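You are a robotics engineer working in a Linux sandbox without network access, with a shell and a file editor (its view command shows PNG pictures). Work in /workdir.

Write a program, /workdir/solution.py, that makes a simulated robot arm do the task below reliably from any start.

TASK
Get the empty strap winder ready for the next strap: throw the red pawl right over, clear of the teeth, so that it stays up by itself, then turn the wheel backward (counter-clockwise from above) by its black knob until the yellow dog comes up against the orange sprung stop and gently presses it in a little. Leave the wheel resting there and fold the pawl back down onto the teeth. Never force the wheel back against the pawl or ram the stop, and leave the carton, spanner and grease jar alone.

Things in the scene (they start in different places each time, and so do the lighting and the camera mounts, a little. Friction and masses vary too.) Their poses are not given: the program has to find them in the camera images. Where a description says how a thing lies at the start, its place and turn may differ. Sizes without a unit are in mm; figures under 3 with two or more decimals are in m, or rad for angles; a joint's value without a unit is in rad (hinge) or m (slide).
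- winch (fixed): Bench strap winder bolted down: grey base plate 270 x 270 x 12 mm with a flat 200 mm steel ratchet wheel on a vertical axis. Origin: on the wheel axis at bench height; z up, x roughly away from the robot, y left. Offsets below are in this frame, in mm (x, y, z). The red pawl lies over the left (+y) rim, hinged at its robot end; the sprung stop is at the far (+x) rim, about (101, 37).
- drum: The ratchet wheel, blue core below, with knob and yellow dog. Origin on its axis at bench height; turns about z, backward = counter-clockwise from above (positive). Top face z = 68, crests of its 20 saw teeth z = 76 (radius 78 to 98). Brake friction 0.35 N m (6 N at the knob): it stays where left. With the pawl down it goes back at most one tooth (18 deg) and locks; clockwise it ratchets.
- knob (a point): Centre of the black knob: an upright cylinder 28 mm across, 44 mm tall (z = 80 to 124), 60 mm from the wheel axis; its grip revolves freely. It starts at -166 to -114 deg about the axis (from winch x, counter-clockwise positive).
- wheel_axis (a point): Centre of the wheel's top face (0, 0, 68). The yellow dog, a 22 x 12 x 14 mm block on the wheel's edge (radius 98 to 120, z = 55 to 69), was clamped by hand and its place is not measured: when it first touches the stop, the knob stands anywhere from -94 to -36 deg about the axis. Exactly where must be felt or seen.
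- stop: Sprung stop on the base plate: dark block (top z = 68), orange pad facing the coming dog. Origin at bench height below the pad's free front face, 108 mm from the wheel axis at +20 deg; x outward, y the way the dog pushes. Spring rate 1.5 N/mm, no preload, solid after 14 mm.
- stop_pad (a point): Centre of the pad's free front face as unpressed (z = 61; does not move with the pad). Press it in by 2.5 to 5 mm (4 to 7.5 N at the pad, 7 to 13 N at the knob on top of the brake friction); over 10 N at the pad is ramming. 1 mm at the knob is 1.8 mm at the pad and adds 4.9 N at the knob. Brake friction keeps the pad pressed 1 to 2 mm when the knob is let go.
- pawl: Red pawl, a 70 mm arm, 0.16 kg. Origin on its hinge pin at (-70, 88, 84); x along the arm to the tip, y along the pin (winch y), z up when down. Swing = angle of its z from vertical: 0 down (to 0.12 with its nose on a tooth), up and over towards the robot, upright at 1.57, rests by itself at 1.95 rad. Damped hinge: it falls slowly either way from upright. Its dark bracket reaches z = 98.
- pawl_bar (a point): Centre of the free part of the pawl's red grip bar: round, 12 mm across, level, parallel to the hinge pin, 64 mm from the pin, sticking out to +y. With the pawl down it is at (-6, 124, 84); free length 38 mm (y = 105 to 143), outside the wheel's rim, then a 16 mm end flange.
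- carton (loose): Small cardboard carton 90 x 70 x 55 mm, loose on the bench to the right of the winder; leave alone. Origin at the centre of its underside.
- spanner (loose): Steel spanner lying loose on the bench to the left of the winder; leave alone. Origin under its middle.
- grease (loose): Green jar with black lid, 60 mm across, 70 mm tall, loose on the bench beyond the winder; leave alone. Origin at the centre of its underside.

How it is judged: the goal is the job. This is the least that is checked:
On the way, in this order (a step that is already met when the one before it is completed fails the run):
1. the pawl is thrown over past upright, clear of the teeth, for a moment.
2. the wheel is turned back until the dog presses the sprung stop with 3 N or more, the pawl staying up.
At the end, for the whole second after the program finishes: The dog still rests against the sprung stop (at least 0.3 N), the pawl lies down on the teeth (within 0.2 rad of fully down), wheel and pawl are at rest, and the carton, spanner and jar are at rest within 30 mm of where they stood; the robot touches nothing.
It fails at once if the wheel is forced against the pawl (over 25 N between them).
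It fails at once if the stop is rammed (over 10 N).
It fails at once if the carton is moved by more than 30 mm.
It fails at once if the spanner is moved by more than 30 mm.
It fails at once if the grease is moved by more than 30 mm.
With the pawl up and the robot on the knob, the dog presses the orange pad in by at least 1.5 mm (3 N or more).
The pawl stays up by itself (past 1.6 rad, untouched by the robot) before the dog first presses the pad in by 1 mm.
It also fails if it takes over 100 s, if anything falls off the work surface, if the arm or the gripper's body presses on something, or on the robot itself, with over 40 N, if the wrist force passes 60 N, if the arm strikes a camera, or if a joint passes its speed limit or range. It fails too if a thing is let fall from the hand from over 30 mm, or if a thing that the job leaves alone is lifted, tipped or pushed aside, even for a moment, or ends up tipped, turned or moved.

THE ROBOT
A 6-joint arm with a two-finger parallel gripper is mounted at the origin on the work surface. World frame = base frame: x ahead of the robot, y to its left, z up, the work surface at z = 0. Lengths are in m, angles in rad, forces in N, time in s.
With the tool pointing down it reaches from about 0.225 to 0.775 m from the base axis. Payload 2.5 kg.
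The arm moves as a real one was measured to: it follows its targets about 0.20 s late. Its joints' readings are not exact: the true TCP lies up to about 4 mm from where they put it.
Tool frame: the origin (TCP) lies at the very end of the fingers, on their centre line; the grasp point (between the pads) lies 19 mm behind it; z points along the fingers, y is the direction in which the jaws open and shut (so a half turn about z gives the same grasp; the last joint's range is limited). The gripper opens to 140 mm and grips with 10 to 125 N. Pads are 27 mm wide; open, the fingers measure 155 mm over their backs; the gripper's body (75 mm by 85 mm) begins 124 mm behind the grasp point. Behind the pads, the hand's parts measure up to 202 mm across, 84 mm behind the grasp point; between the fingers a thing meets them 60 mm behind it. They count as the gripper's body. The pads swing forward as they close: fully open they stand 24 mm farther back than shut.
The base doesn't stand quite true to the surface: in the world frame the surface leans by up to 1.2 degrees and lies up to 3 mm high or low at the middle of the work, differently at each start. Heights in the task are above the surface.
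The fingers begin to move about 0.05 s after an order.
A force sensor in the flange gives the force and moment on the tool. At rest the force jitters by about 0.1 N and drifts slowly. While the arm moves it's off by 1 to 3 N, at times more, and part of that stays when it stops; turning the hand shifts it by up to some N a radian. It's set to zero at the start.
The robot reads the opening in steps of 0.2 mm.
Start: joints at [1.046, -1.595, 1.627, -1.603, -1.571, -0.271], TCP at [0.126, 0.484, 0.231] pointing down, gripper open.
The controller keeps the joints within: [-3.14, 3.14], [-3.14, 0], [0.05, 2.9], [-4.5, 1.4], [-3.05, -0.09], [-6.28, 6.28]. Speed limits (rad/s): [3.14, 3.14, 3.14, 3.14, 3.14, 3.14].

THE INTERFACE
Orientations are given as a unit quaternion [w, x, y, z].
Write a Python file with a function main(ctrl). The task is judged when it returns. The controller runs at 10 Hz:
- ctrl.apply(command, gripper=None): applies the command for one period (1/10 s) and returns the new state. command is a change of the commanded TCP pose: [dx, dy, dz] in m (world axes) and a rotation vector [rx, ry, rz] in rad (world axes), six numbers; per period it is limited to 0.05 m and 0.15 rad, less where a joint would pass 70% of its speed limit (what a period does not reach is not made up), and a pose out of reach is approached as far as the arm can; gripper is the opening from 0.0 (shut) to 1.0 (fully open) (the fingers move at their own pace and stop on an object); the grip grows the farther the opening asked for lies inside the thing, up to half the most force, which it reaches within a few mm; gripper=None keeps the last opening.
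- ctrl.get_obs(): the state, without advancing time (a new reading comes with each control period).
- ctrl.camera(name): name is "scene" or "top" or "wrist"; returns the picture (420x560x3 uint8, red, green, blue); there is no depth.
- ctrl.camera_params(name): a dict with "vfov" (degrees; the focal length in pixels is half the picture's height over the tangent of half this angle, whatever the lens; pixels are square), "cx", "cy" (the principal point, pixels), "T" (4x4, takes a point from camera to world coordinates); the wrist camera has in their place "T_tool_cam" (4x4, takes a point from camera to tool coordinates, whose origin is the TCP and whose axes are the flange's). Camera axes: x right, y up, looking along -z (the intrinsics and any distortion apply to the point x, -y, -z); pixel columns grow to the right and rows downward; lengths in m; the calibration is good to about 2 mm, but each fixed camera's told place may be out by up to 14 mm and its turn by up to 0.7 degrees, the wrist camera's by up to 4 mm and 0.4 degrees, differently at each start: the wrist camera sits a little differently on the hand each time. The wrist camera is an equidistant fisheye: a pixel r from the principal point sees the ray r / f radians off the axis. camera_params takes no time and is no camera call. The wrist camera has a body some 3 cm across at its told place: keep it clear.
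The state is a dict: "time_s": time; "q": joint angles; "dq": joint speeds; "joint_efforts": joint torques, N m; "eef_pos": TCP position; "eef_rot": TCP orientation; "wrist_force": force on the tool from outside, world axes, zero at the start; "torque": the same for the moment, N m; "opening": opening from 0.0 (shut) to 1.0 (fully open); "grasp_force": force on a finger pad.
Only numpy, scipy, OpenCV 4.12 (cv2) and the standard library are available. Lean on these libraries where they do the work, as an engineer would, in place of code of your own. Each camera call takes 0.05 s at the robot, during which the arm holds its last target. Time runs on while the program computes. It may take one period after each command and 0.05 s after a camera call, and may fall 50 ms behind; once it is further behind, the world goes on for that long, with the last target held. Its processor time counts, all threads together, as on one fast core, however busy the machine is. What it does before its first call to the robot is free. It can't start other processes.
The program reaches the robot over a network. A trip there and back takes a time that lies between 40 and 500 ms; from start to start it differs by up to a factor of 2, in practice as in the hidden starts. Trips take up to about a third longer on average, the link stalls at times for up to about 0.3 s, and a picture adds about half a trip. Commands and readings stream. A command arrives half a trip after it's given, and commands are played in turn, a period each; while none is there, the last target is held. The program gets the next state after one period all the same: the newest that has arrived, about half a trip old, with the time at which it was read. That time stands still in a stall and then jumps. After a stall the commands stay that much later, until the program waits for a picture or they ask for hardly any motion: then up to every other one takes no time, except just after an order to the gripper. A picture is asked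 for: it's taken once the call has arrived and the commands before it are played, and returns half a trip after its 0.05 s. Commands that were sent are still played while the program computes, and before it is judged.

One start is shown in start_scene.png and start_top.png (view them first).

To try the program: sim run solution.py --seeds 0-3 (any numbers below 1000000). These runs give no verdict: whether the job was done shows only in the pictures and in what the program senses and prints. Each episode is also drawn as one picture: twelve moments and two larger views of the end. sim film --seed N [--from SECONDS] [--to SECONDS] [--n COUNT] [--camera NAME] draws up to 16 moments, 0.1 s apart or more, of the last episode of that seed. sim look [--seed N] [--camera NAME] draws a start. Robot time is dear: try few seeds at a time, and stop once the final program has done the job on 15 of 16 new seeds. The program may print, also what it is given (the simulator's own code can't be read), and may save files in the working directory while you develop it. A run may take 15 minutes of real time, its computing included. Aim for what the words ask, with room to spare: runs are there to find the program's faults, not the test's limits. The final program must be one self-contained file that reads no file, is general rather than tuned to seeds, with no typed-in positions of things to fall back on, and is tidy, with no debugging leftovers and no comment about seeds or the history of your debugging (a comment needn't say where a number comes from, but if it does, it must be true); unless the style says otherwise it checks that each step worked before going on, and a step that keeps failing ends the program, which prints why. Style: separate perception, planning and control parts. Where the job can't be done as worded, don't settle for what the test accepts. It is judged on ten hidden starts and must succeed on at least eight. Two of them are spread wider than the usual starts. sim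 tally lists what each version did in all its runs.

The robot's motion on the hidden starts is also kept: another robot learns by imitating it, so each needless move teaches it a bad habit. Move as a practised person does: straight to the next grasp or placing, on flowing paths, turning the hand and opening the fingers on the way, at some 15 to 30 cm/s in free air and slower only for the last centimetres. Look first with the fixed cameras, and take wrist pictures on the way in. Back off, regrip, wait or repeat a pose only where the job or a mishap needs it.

View /workdir/start_scene.png

View /workdir/start_top.png

```bash
cd /workdir; ls -la; sim --help; sim run --help; sim look --help; sim film --help; nproc; python3 -V
```

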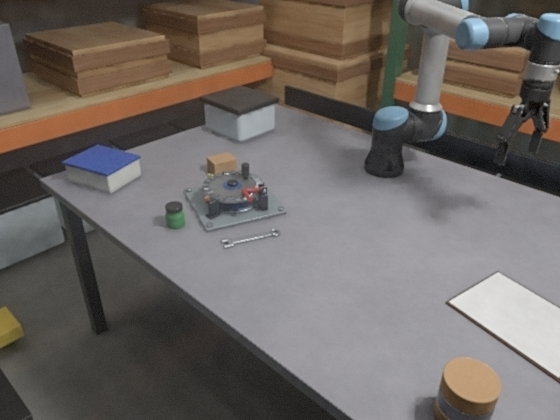

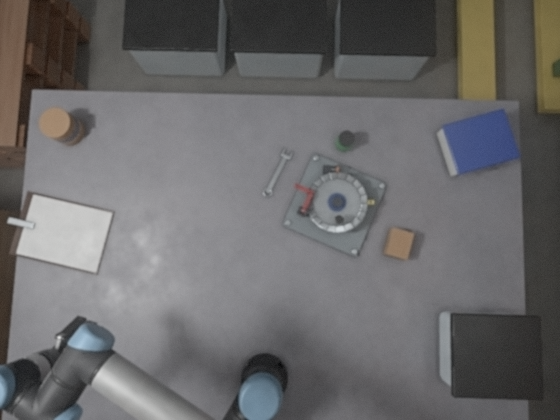

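```text
total 584
drwxr-xr-x  3 agent agent   4096 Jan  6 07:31 .
drwxr-xr-x 23 root  root    4096 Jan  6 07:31 ..
drwxr-xr-x  2 agent agent   4096 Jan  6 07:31 pics
-rw-r--r--  1 agent agent 303233 Jan  1  1970 start_scene.png
-rw-r--r--  1 agent agent 276064 Jan  1  1970 start_top.png
usage: sim [-h] {run,look,film,tally} ...

positional arguments:
  {run,look,film,tally}

options:
  -h, --help            show this help message and exit
usage: sim run [-h] [--seeds SEEDS] [--film] program

positional arguments:
  program

options:
  -h, --help     show this help message and exit
  --seeds SEEDS
  --film
usage: sim look [-h] [--seed SEED] [--camera CAMERA]

options:
  -h, --help       show this help message and exit
  --seed SEED
  --camera CAMERA
usage: sim film [-h] [--seed SEED] [--from START] [--to STOP] [--n N]
                [--camera CAMERA]

options:
  -h, --help       show this help message and exit
  --seed SEED
  --from START
  --to STOP
  --n N
  --camera CAMERA
4
Python 3.13.15
```

```bash
cd /workdir; ls pics; python3 -c "
import cv2
a=cv2.imread('start_top.png')[120:280,250:430];b=cv2.imread('start_scene.png')[130:260,150:310]
cv2.imwrite('/tmp/a.png',cv2.resize(a,None,fx=6,fy=6,interpolation=cv2.INTER_CUBIC))
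cv2.imwrite('/tmp/b.png',cv2.resize(b,None,fx=6,fy=6,interpolation=cv2.INTER_CUBIC))"
sim look --seed 1 --camera wrist; sim look --seed 1 --camera top; sim tally; ls pics
```

View /tmp/a.png

View /tmp/b.png

```text
picture: /workdir/pics/look_1.png
picture: /workdir/pics/look_2.png
no runs yet
look_1.png
look_2.png
```

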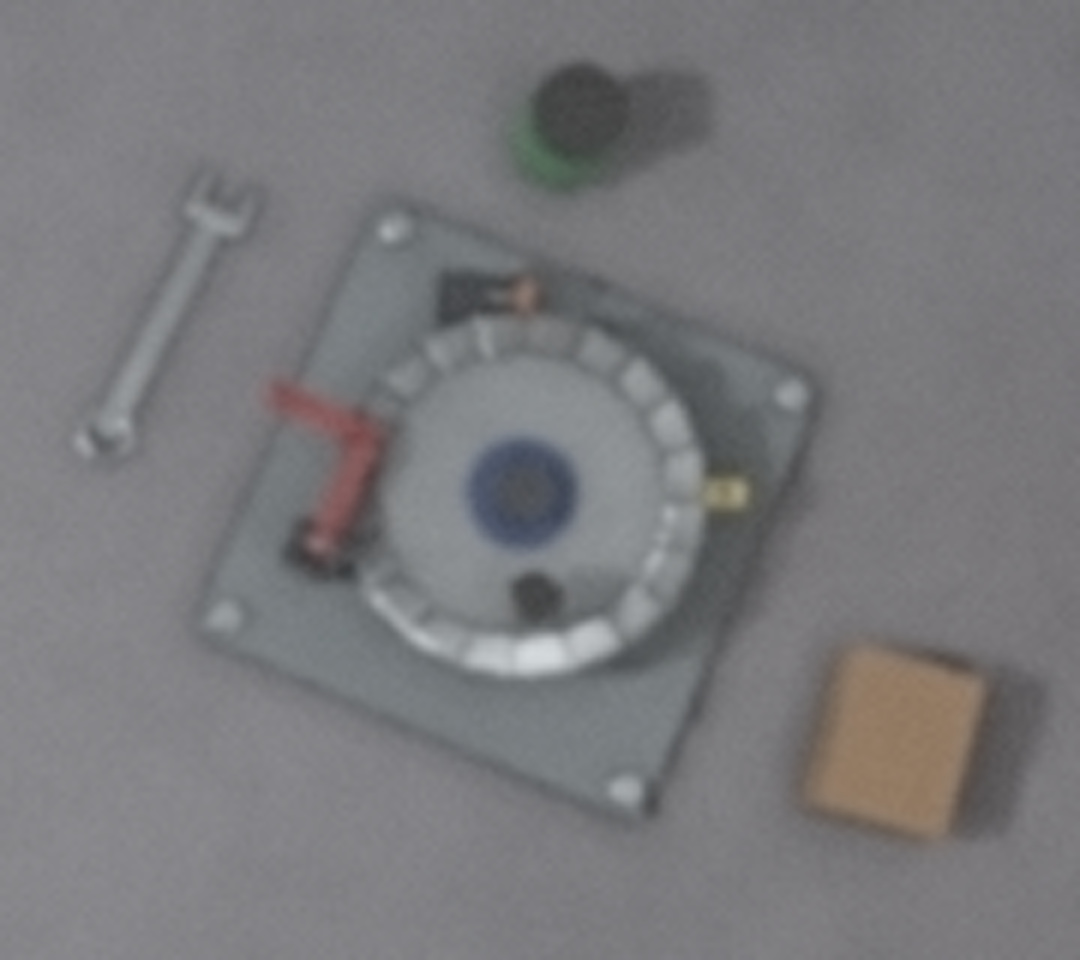

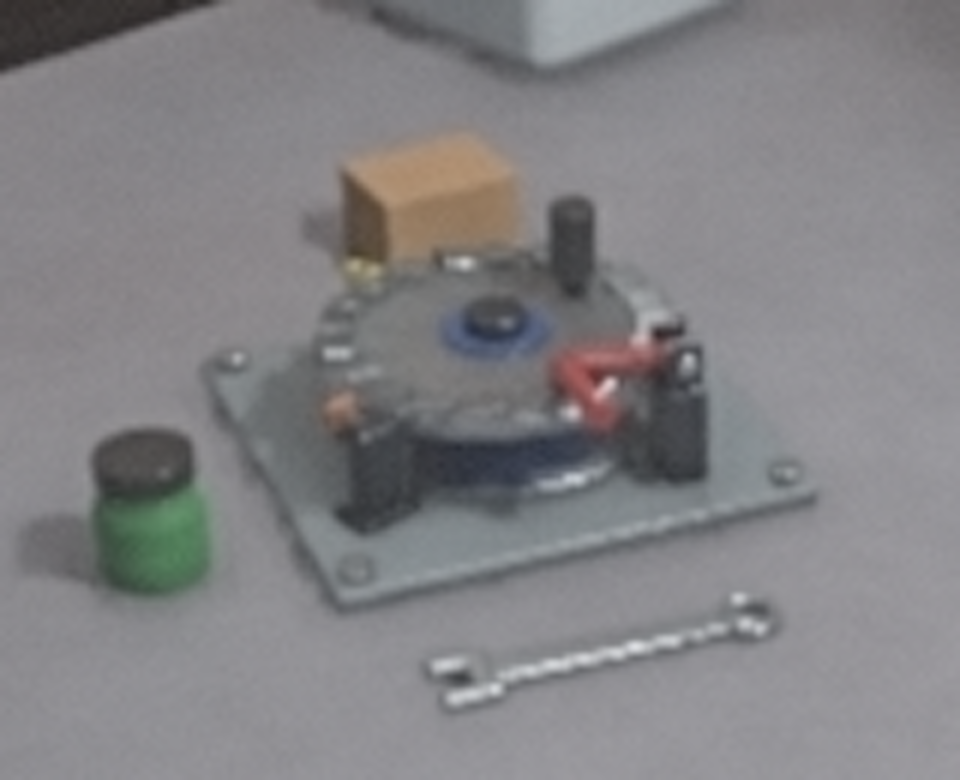

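View /workdir/pics/look_1.png

View /workdir/pics/look_2.png

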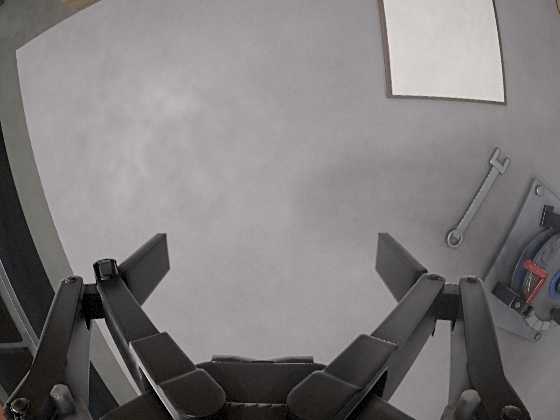

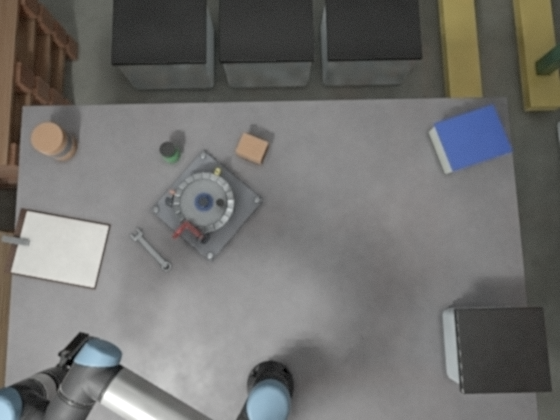

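```bash
cd /workdir; mkdir -p dev data; cat > dev/probe0.py <<'E'
import numpy as np, pickle, time
def main(ctrl):
    np.set_printoptions(precision=4,suppress=True)
    o=ctrl.get_obs(); print(o)
    d={}
    for n in ['top','scene','wrist']:
        p=ctrl.camera_params(n); print(n,p)
        d[n]=(ctrl.camera(n),p); print(ctrl.get_obs()['time_s'])
    for i in range(5):
        print(ctrl.apply([0]*6)['time_s'])
    pickle.dump(d,open('data/p0_%d.pkl'%int(abs(d['top'][1]['T'][0][3])*1e6),'wb'))
E
sim run dev/probe0.py --seeds 0-1; for s in $(seq 2 25); do sim look --seed $s --camera top; done | tail -3; ls data pics
```

```text
seed 0: ran (2.43 s)
  peaks (forces smoothed over 0.04 s; joint_speed as a share of its limit): {'wrist_N': 0.02, 'joint_speed': 0.0}
  printed:
    {'time_s': 0.0, 'q': array([ 1.0457, -1.5945,  1.6272, -1.6035, -1.5708, -0.2714]), 'dq': array([ 0.0002, -0.0001, -0.0007, -0.    , -0.0005, -0.0005]), 'joint_efforts': array([  0.0143, -23.1644, -23.669 ,  -2.6124,  -0.0198,   0.0016]), 'eef_pos': array([0.1255, 0.484 , 0.2312]), 'eef_rot': array([ 0.    ,  0.7909,  0.6119, -0.    ]), 'wrist_force': array([0., 0., 0.]), 'torque': array([-0.    , -0.0007,  0.0004]), 'grasp_force': 0.0, 'opening': 1.0006857142857142}
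    top {'vfov': 51.99781984493725, 'cx': 278.42726948381744, 'cy': 208.67376943306232, 'T': array([[-0.013 ,  0.992 , -0.1258,  0.3888],
           [-0.9999, -0.0142, -0.0086, -0.0571],
           [-0.0104,  0.1257,  0.992 ,  1.4239],
           [ 0.    ,  0.    ,  0.    ,  1.    ]])}
    0.15
    scene {'vfov': 46.98274451306787, 'cx': 280.84335364846856, 'cy': 201.9052792911293, 'T': array([[-0.6838, -0.3656,  0.6315,  1.4675],
           [ 0.7293, -0.3698,  0.5756,  0.8251],
           [ 0.0231,  0.8542,  0.5195,  0.8533],
           [ 0.    ,  0.    ,  0.    ,  1.    ]])}
    0.3417
    wrist {'vfov': 65.70646984690485, 'cx': 279.65518284566997, 'cy': 207.8096242103644, 'T_tool_cam': array([[-0.0011,  0.9758,  0.2185,  0.0718],
           [ 1.    ,  0.0011,  0.0003,  0.0035],
           [ 0.    ,  0.2185, -0.9758, -0.2247],
           [ 0.    ,  0.    ,  0.    ,  1.    ]])}
    0.5333
    0.6333
    0.7333
    0.8333
    0.9333
    1.0333
seed 1: ran (2.33 s)
  peaks (forces smoothed over 0.04 s; joint_speed as a share of its limit): {'wrist_N': 0.02, 'joint_speed': 0.0}
  printed:
    {'time_s': 0.0, 'q': array([ 1.0457, -1.5945,  1.6272, -1.6035, -1.5708, -0.2713]), 'dq': array([-0.0002,  0.    , -0.0005, -0.    ,  0.001 ,  0.0004]), 'joint_efforts': array([ -0.4722, -22.3657, -23.7162,  -2.648 ,  -0.0305,   0.0038]), 'eef_pos': array([0.1255, 0.484 , 0.2312]), 'eef_rot': array([-0.    ,  0.7909,  0.6119,  0.    ]), 'wrist_force': array([0., 0., 0.]), 'torque': array([0.008 , 0.0053, 0.003 ]), 'grasp_force': 0.0, 'opening': 1.0006857142857142}
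    top {'vfov': 51.99781984493725, 'cx': 278.42726948381744, 'cy': 208.67376943306232, 'T': array([[-0.0199,  0.9928, -0.118 ,  0.3847],
           [-0.9998, -0.0207, -0.0055, -0.0261],
           [-0.0079,  0.1179,  0.993 ,  1.4389],
           [ 0.    ,  0.    ,  0.    ,  1.    ]])}
    0.1333
    scene {'vfov': 46.98274451306787, 'cx': 280.84335364846856, 'cy': 201.9052792911293, 'T': array([[-0.6739, -0.3541,  0.6484,  1.4865],
           [ 0.7385, -0.3458,  0.5788,  0.8164],
           [ 0.0193,  0.8689,  0.4946,  0.7788],
           [ 0.    ,  0.    ,  0.    ,  1.    ]])}
    0.2917
    wrist {'vfov': 65.70646984690485, 'cx': 279.65518284566997, 'cy': 207.8096242103644, 'T_tool_cam': array([[-0.0011,  0.9758,  0.2185,  0.0718],
           [ 1.    ,  0.0011,  0.0003,  0.0035],
           [ 0.    ,  0.2185, -0.9758, -0.2247],
           [ 0.    ,  0.    ,  0.    ,  1.    ]])}
    0.4583
    0.5583
    0.6583
    0.7583
    0.8583
    0.9583
seed 0 drawn, picture: /workdir/pics/film_2_0.png
seed 1 drawn, picture: /workdir/pics/film_2_1.png
2 run
picture: /workdir/pics/look_24.png
picture: /workdir/pics/look_25.png
picture: /workdir/pics/look_26.png
data:
p0_384713.pkl
p0_388793.pkl

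pics:
film_2_0.png
film_2_1.png
look_1.png
look_10.png
look_11.png
look_12.png
look_13.png
look_14.png
look_15.png
look_16.png
look_17.png
look_18.png
look_19.png
look_2.png
look_20.png
look_21.png
look_22.png
look_23.png
look_24.png
look_25.png
look_26.png
look_3.png
look_4.png
look_5.png
look_6.png
look_7.png
look_8.png
look_9.png
```

```bash
cd /workdir; python3 -c "
import cv2,numpy as np
ims=[cv2.imread('pics/look_%d.png'%i)[60:330,80:480] for i in range(3,27)]
for k,im in enumerate(ims): cv2.putText(im,str(k+2),(5,20),0,0.7,(0,255,255),2)
cv2.imwrite('/tmp/a.png',np.vstack([np.hstack(ims[i*4:i*4+4]) for i in range(6)]))"
```

View /tmp/a.png

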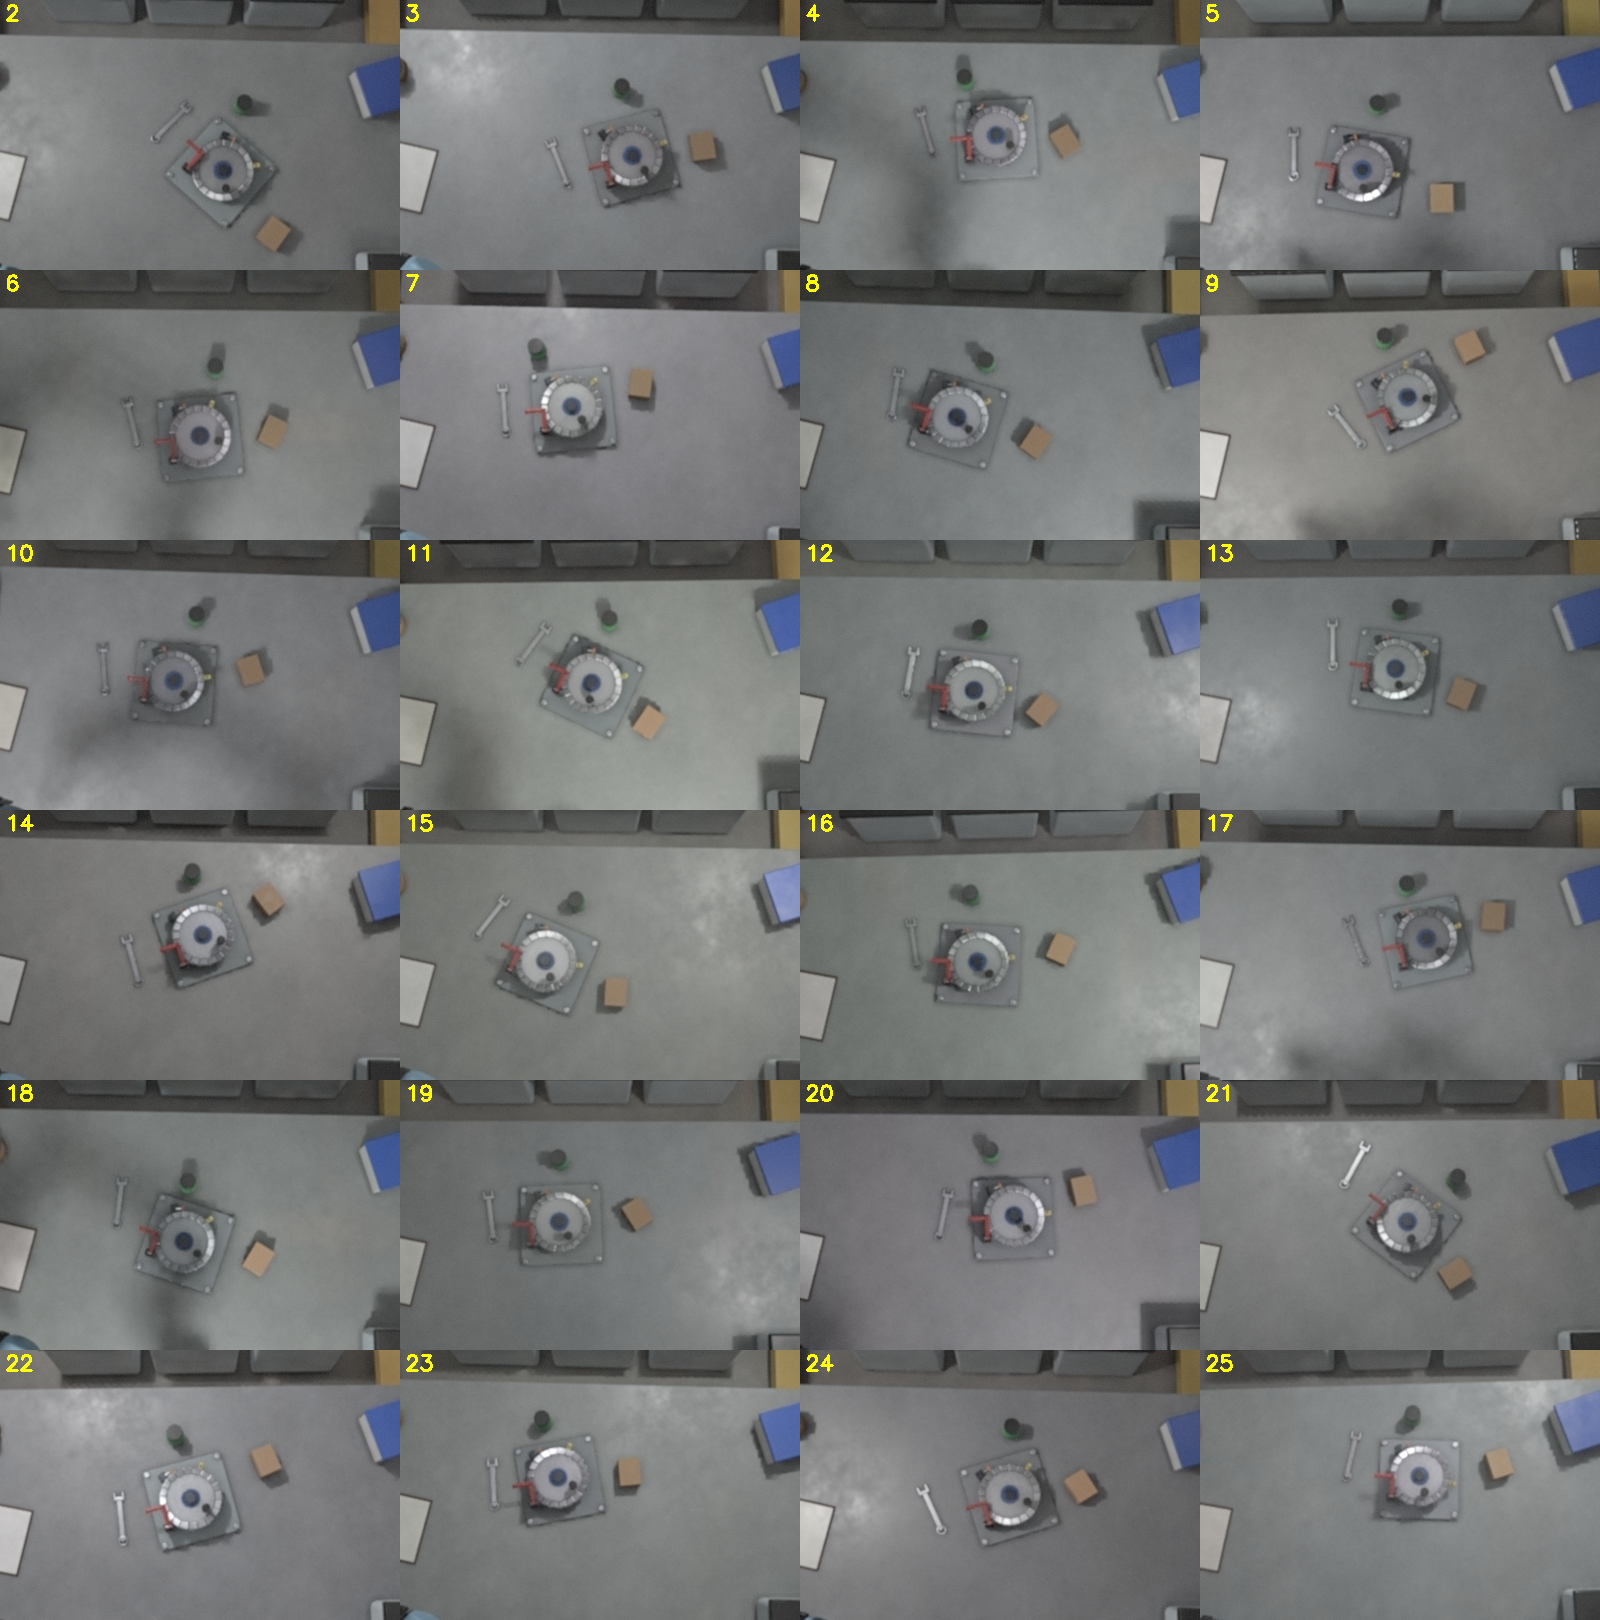

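```bash
cd /workdir; cat > dev/t0.py <<'E'
import cv2,numpy as np
rows=[]
for i in (3,9,11,14,18,22):
    im=cv2.imread('pics/look_%d.png'%i)[80:320,150:420].astype(np.float32)
    b,g,r=cv2.split(cv2.GaussianBlur(im,(0,0),0.7))
    med=np.median(im.reshape(-1,3),0); b,g,r=b/med[0],g/med[1],r/med[2]
    s=(r+g+b)/3+0.1
    fs=[(b-np.maximum(r,g))/s,(r-np.maximum(g,b)-abs(g-b))/s,(np.minimum(r,g)-b-abs(r-g)*.5)/s,(r-b)/s]
    rows.append(np.hstack([im.astype(np.uint8)]+[cv2.cvtColor(np.clip(f*400,0,255).astype(np.uint8),8) for f in fs]))
cv2.imwrite('/tmp/a.png',np.vstack(rows))
E
python3 dev/t0.py
```

View /tmp/a.png

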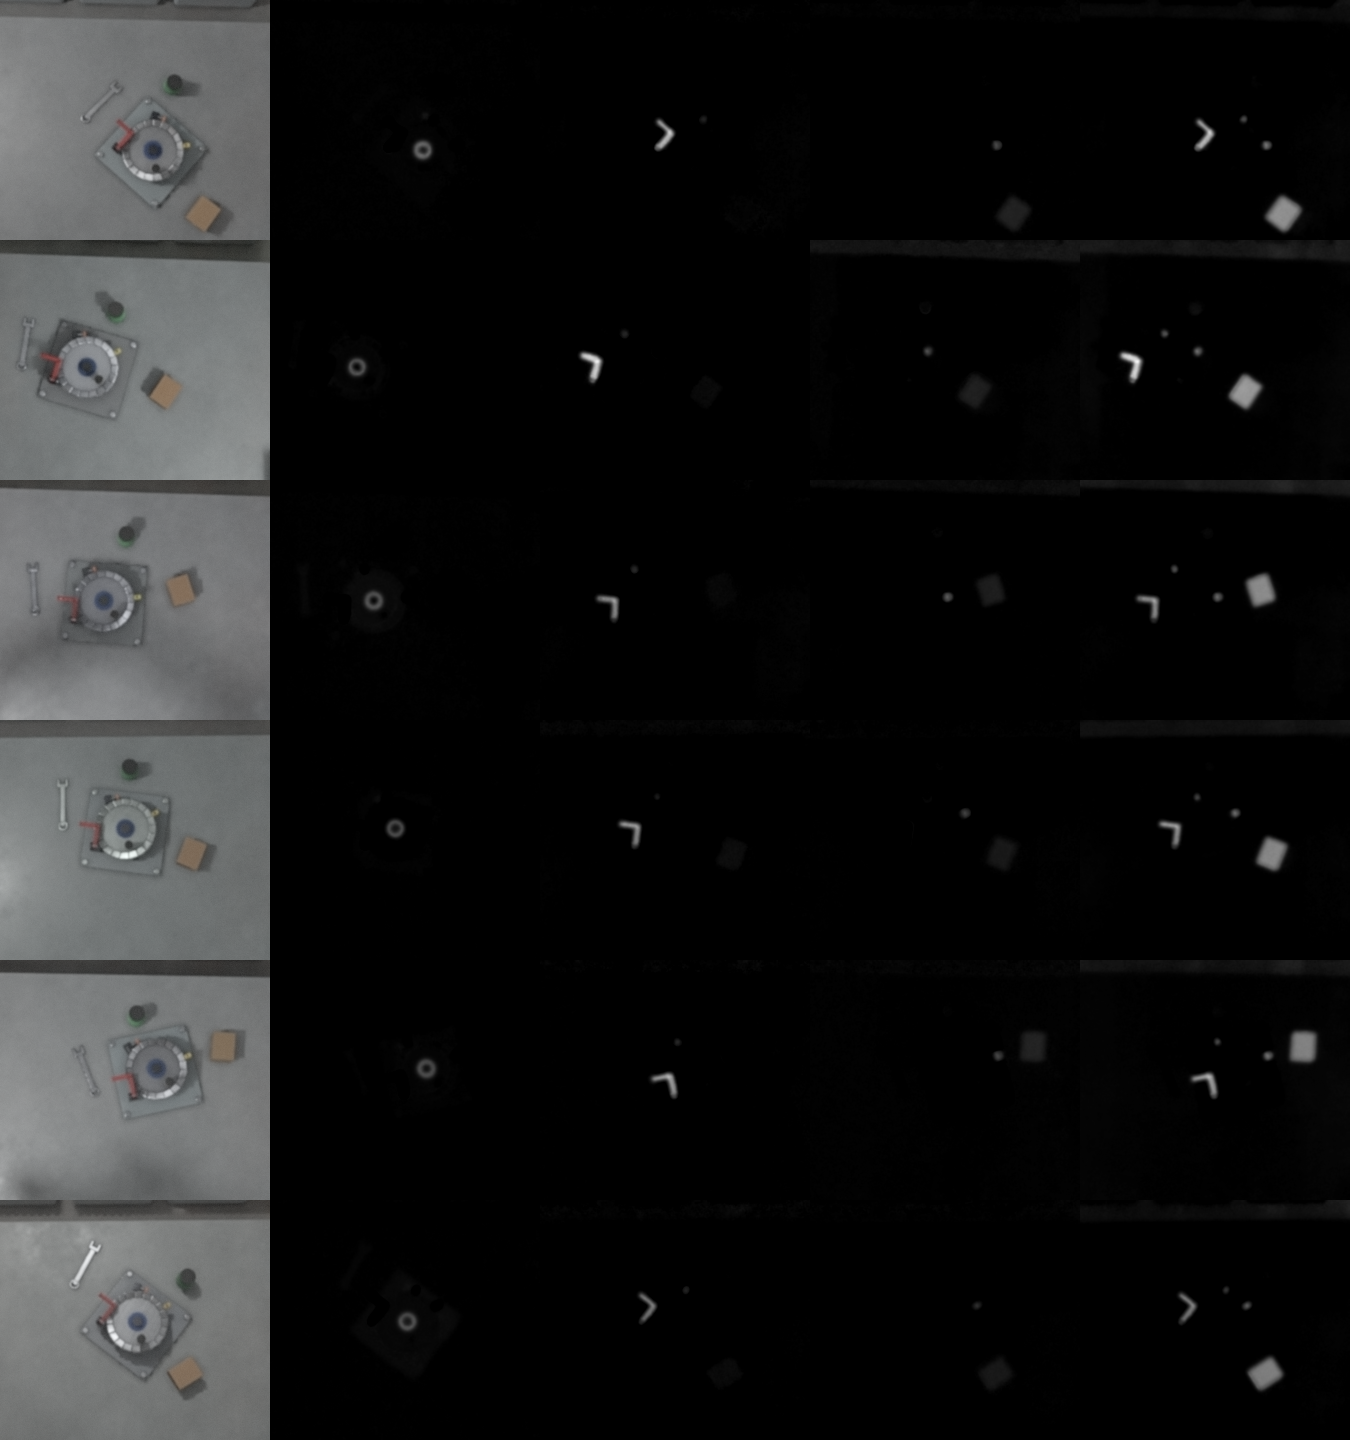

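```bash
cd /workdir; cat > dev/lib0.py <<'E'
import numpy as np, cv2, pickle
from scipy.spatial.transform import Rotation as Rot
from scipy.ndimage import map_coordinates
def rz(a):
    c,s=np.cos(a),np.sin(a); return np.array([[c,-s,0],[s,c,0],[0,0,1.]])
def down(yaw): return rz(yaw)@np.diag([1.,-1,-1])
def qR(q): return Rot.from_quat([q[1],q[2],q[3],q[0]]).as_matrix()
class View:
    def __init__(s,img,p,obs=None):
        s.img=img; s.f=img.shape[0]/2/np.tan(np.radians(p['vfov'])/2); s.c=np.array([p['cx'],p['cy']])
        s.fish='T_tool_cam' in p
        if s.fish:
            T=np.eye(4); T[:3,:3]=qR(obs['eef_rot']); T[:3,3]=obs['eef_pos']; s.T=T@np.array(p['T_tool_cam'])
        else: s.T=np.array(p['T'])
        im=cv2.GaussianBlur(img.astype(np.float32),(0,0),0.7)
        im=im/np.median(im[100:320:4,120:440:4].reshape(-1,3),0)
        r,g,b=im[...,0],im[...,1],im[...,2]; t=(r+g+b)/3+.1
        s.grey=t-.1; s.blue=(b-np.maximum(r,g))/t; s.red=(r-np.maximum(g,b)-abs(g-b))/t; s.yellow=(np.minimum(r,g)-b-abs(r-g)*.5)/t
    def proj(s,P):
        c=(np.asarray(P)-s.T[:3,3])@s.T[:3,:3]*[1,-1,-1]
        if s.fish:
            r=np.hypot(c[...,0],c[...,1]); k=np.arctan2(r,c[...,2])/np.maximum(r,1e-9)
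        else: k=1/c[...,2]
        return s.c+s.f*c[...,:2]*k[...,None]
    def back(s,uv,z):
        d=(np.asarray(uv,float)-s.c)/s.f
        if s.fish:
            r=np.linalg.norm(d,axis=-1,keepdims=True); v=np.concatenate([d*np.sinc(r/np.pi),np.cos(r)],-1)
        else: v=np.concatenate([d,np.ones_like(d[...,:1])],-1)
        v=(v*[1,-1,-1])@s.T[:3,:3].T
        return s.T[:3,3]+v*((z-s.T[2,3])/v[...,2:])
    def samp(s,m,P):
        uv=s.proj(P); return map_coordinates(m,[uv[...,1],uv[...,0]],order=1)
def coarse(v):
    n,lab,st,cen=cv2.connectedComponentsWithStats((v.blue>.1).astype(np.uint8))
    L=np.array([[x,88,88] for x in range(-60,-5,6)]+[[-6,y,86] for y in range(94,145,6)])*1e-3
    A=np.radians(np.arange(-180,180,.5)); Rs=np.array([rz(a) for a in A]); best=None
    for i in range(1,n):
        if not 60<st[i,4]<600: continue
        c=v.back(cen[i],.07); c[2]=0
        sc=v.samp(v.red,c+np.einsum('aij,nj->ani',Rs,L)).clip(0).mean(1)
        if best is None or sc.max()>best[0]: best=(sc.max(),c,A[sc.argmax()])
    _,c,yaw=best
    K=np.radians(np.arange(-185,-95,.5)); d=np.array([[x,y,0] for x in (-.007,0,.007) for y in (-.007,0,.007)])
    ring=lambda K,r,z: c+np.stack([r*np.cos(K+yaw),r*np.sin(K+yaw),z+0*K],-1)
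    k=K[v.samp(v.grey,ring(K,.06,.118)[:,None]+d).mean(1).argmin()]
    D=np.radians(np.arange(-130,12,.5)); dg=D[v.samp(v.yellow,ring(D,.109,.067)[:,None]+d*.5).mean(1).argmax()]
    return c,yaw,k,dg
class Arm:
    def __init__(s,ctrl):
        s.c=ctrl; s.o=ctrl.get_obs(); s.p=np.array(s.o['eef_pos']); R=qR(s.o['eef_rot']); s.yaw=np.arctan2(R[1,0],R[0,0]); s.log=[]; s.pics=[]; s.tag=''
    def step(s,p,yaw,g=None):
        s.o=s.c.apply([*(p-s.p),0,0,yaw-s.yaw],g); s.p=np.array(p); s.yaw=yaw; s.log.append((s.tag,s.p,yaw,g,s.o))
    def move(s,p,yaw,g=None,v=.2):
        p0,y0=s.p,s.yaw; n=int(max(np.linalg.norm(p-p0)/v,abs(yaw-y0)/.8,.4)*10)+1
        for i in range(1,n+1):
            u=.5-.5*np.cos(np.pi*i/n); s.step(p0+(p-p0)*u,y0+(yaw-y0)*u,g)
    def wait(s,n,g=None):
        for i in range(n): s.step(s.p,s.yaw,g)
    def pic(s,name,cam='wrist'):
        im=s.c.camera(cam); s.o=s.c.get_obs(); p=s.c.camera_params(cam); s.pics.append((name,im,p,s.o)); return View(im,p,s.o)
E
cat dev/lib0.py - > dev/probe1.py <<'E'
def main(ctrl):
    a=Arm(ctrl); c,yaw,k,dg=coarse(a.pic('top','top')); a.pic('start'); a.pic('scene','scene'); print(c,np.degrees([yaw,k,dg]))
    W=lambda *p: c+rz(yaw)@np.array(p)
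    a.move(W(-.006,.124,.17),yaw+np.pi/2); a.wait(4); a.pic('bar_open')
    a.move(W(-.006,.124,.14),yaw+np.pi/2,.4); a.wait(6); a.pic('bar_40')
    a.move(W(-.006,.05,.19),yaw+np.pi/2,.4);
    ke=k+np.radians(17)-dg
    a.move(W(.06*np.cos(k),.06*np.sin(k),.17),yaw+ke+np.pi,.45); a.wait(4); a.pic('knob')
    a.move(W(.06*np.cos(ke),.06*np.sin(ke),.145),yaw+ke+np.pi,.2); a.wait(6); a.pic('end')
    pickle.dump((a.pics,a.log,(c,yaw,k,dg)),open('data/p1_%d.pkl'%int(c[0]*1e4),'wb'))
E
sim run dev/probe1.py --seeds 0-2; ls data
```

```text
seed 0: ran (9.45 s)
  peaks (forces smoothed over 0.04 s; joint_speed as a share of its limit): {'wrist_N': 1.24, 'joint_speed': 0.29}
  printed:
    [0.57662267 0.04612816 0.        ] [  13.5 -122.   -19.5]
seed 1: ran (8.76 s)
  peaks (forces smoothed over 0.04 s; joint_speed as a share of its limit): {'wrist_N': 1.24, 'joint_speed': 0.45}
  printed:
    [0.57451471 0.2224008  0.        ] [  49.  -147.5  -72.5]
seed 2: ran (10.42 s)
  peaks (forces smoothed over 0.04 s; joint_speed as a share of its limit): {'wrist_N': 1.25, 'joint_speed': 0.32}
  printed:
    [ 0.499399   -0.11942479  0.        ] [ -41.  -131.5  -40. ]
seed 0 drawn, picture: /workdir/pics/film_5_0.png
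seed 1 drawn, picture: /workdir/pics/film_5_1.png
seed 2 drawn, picture: /workdir/pics/film_5_2.png
3 run
p0_384713.pkl
p0_388793.pkl
p1_4993.pkl
p1_5745.pkl
p1_5766.pkl
```

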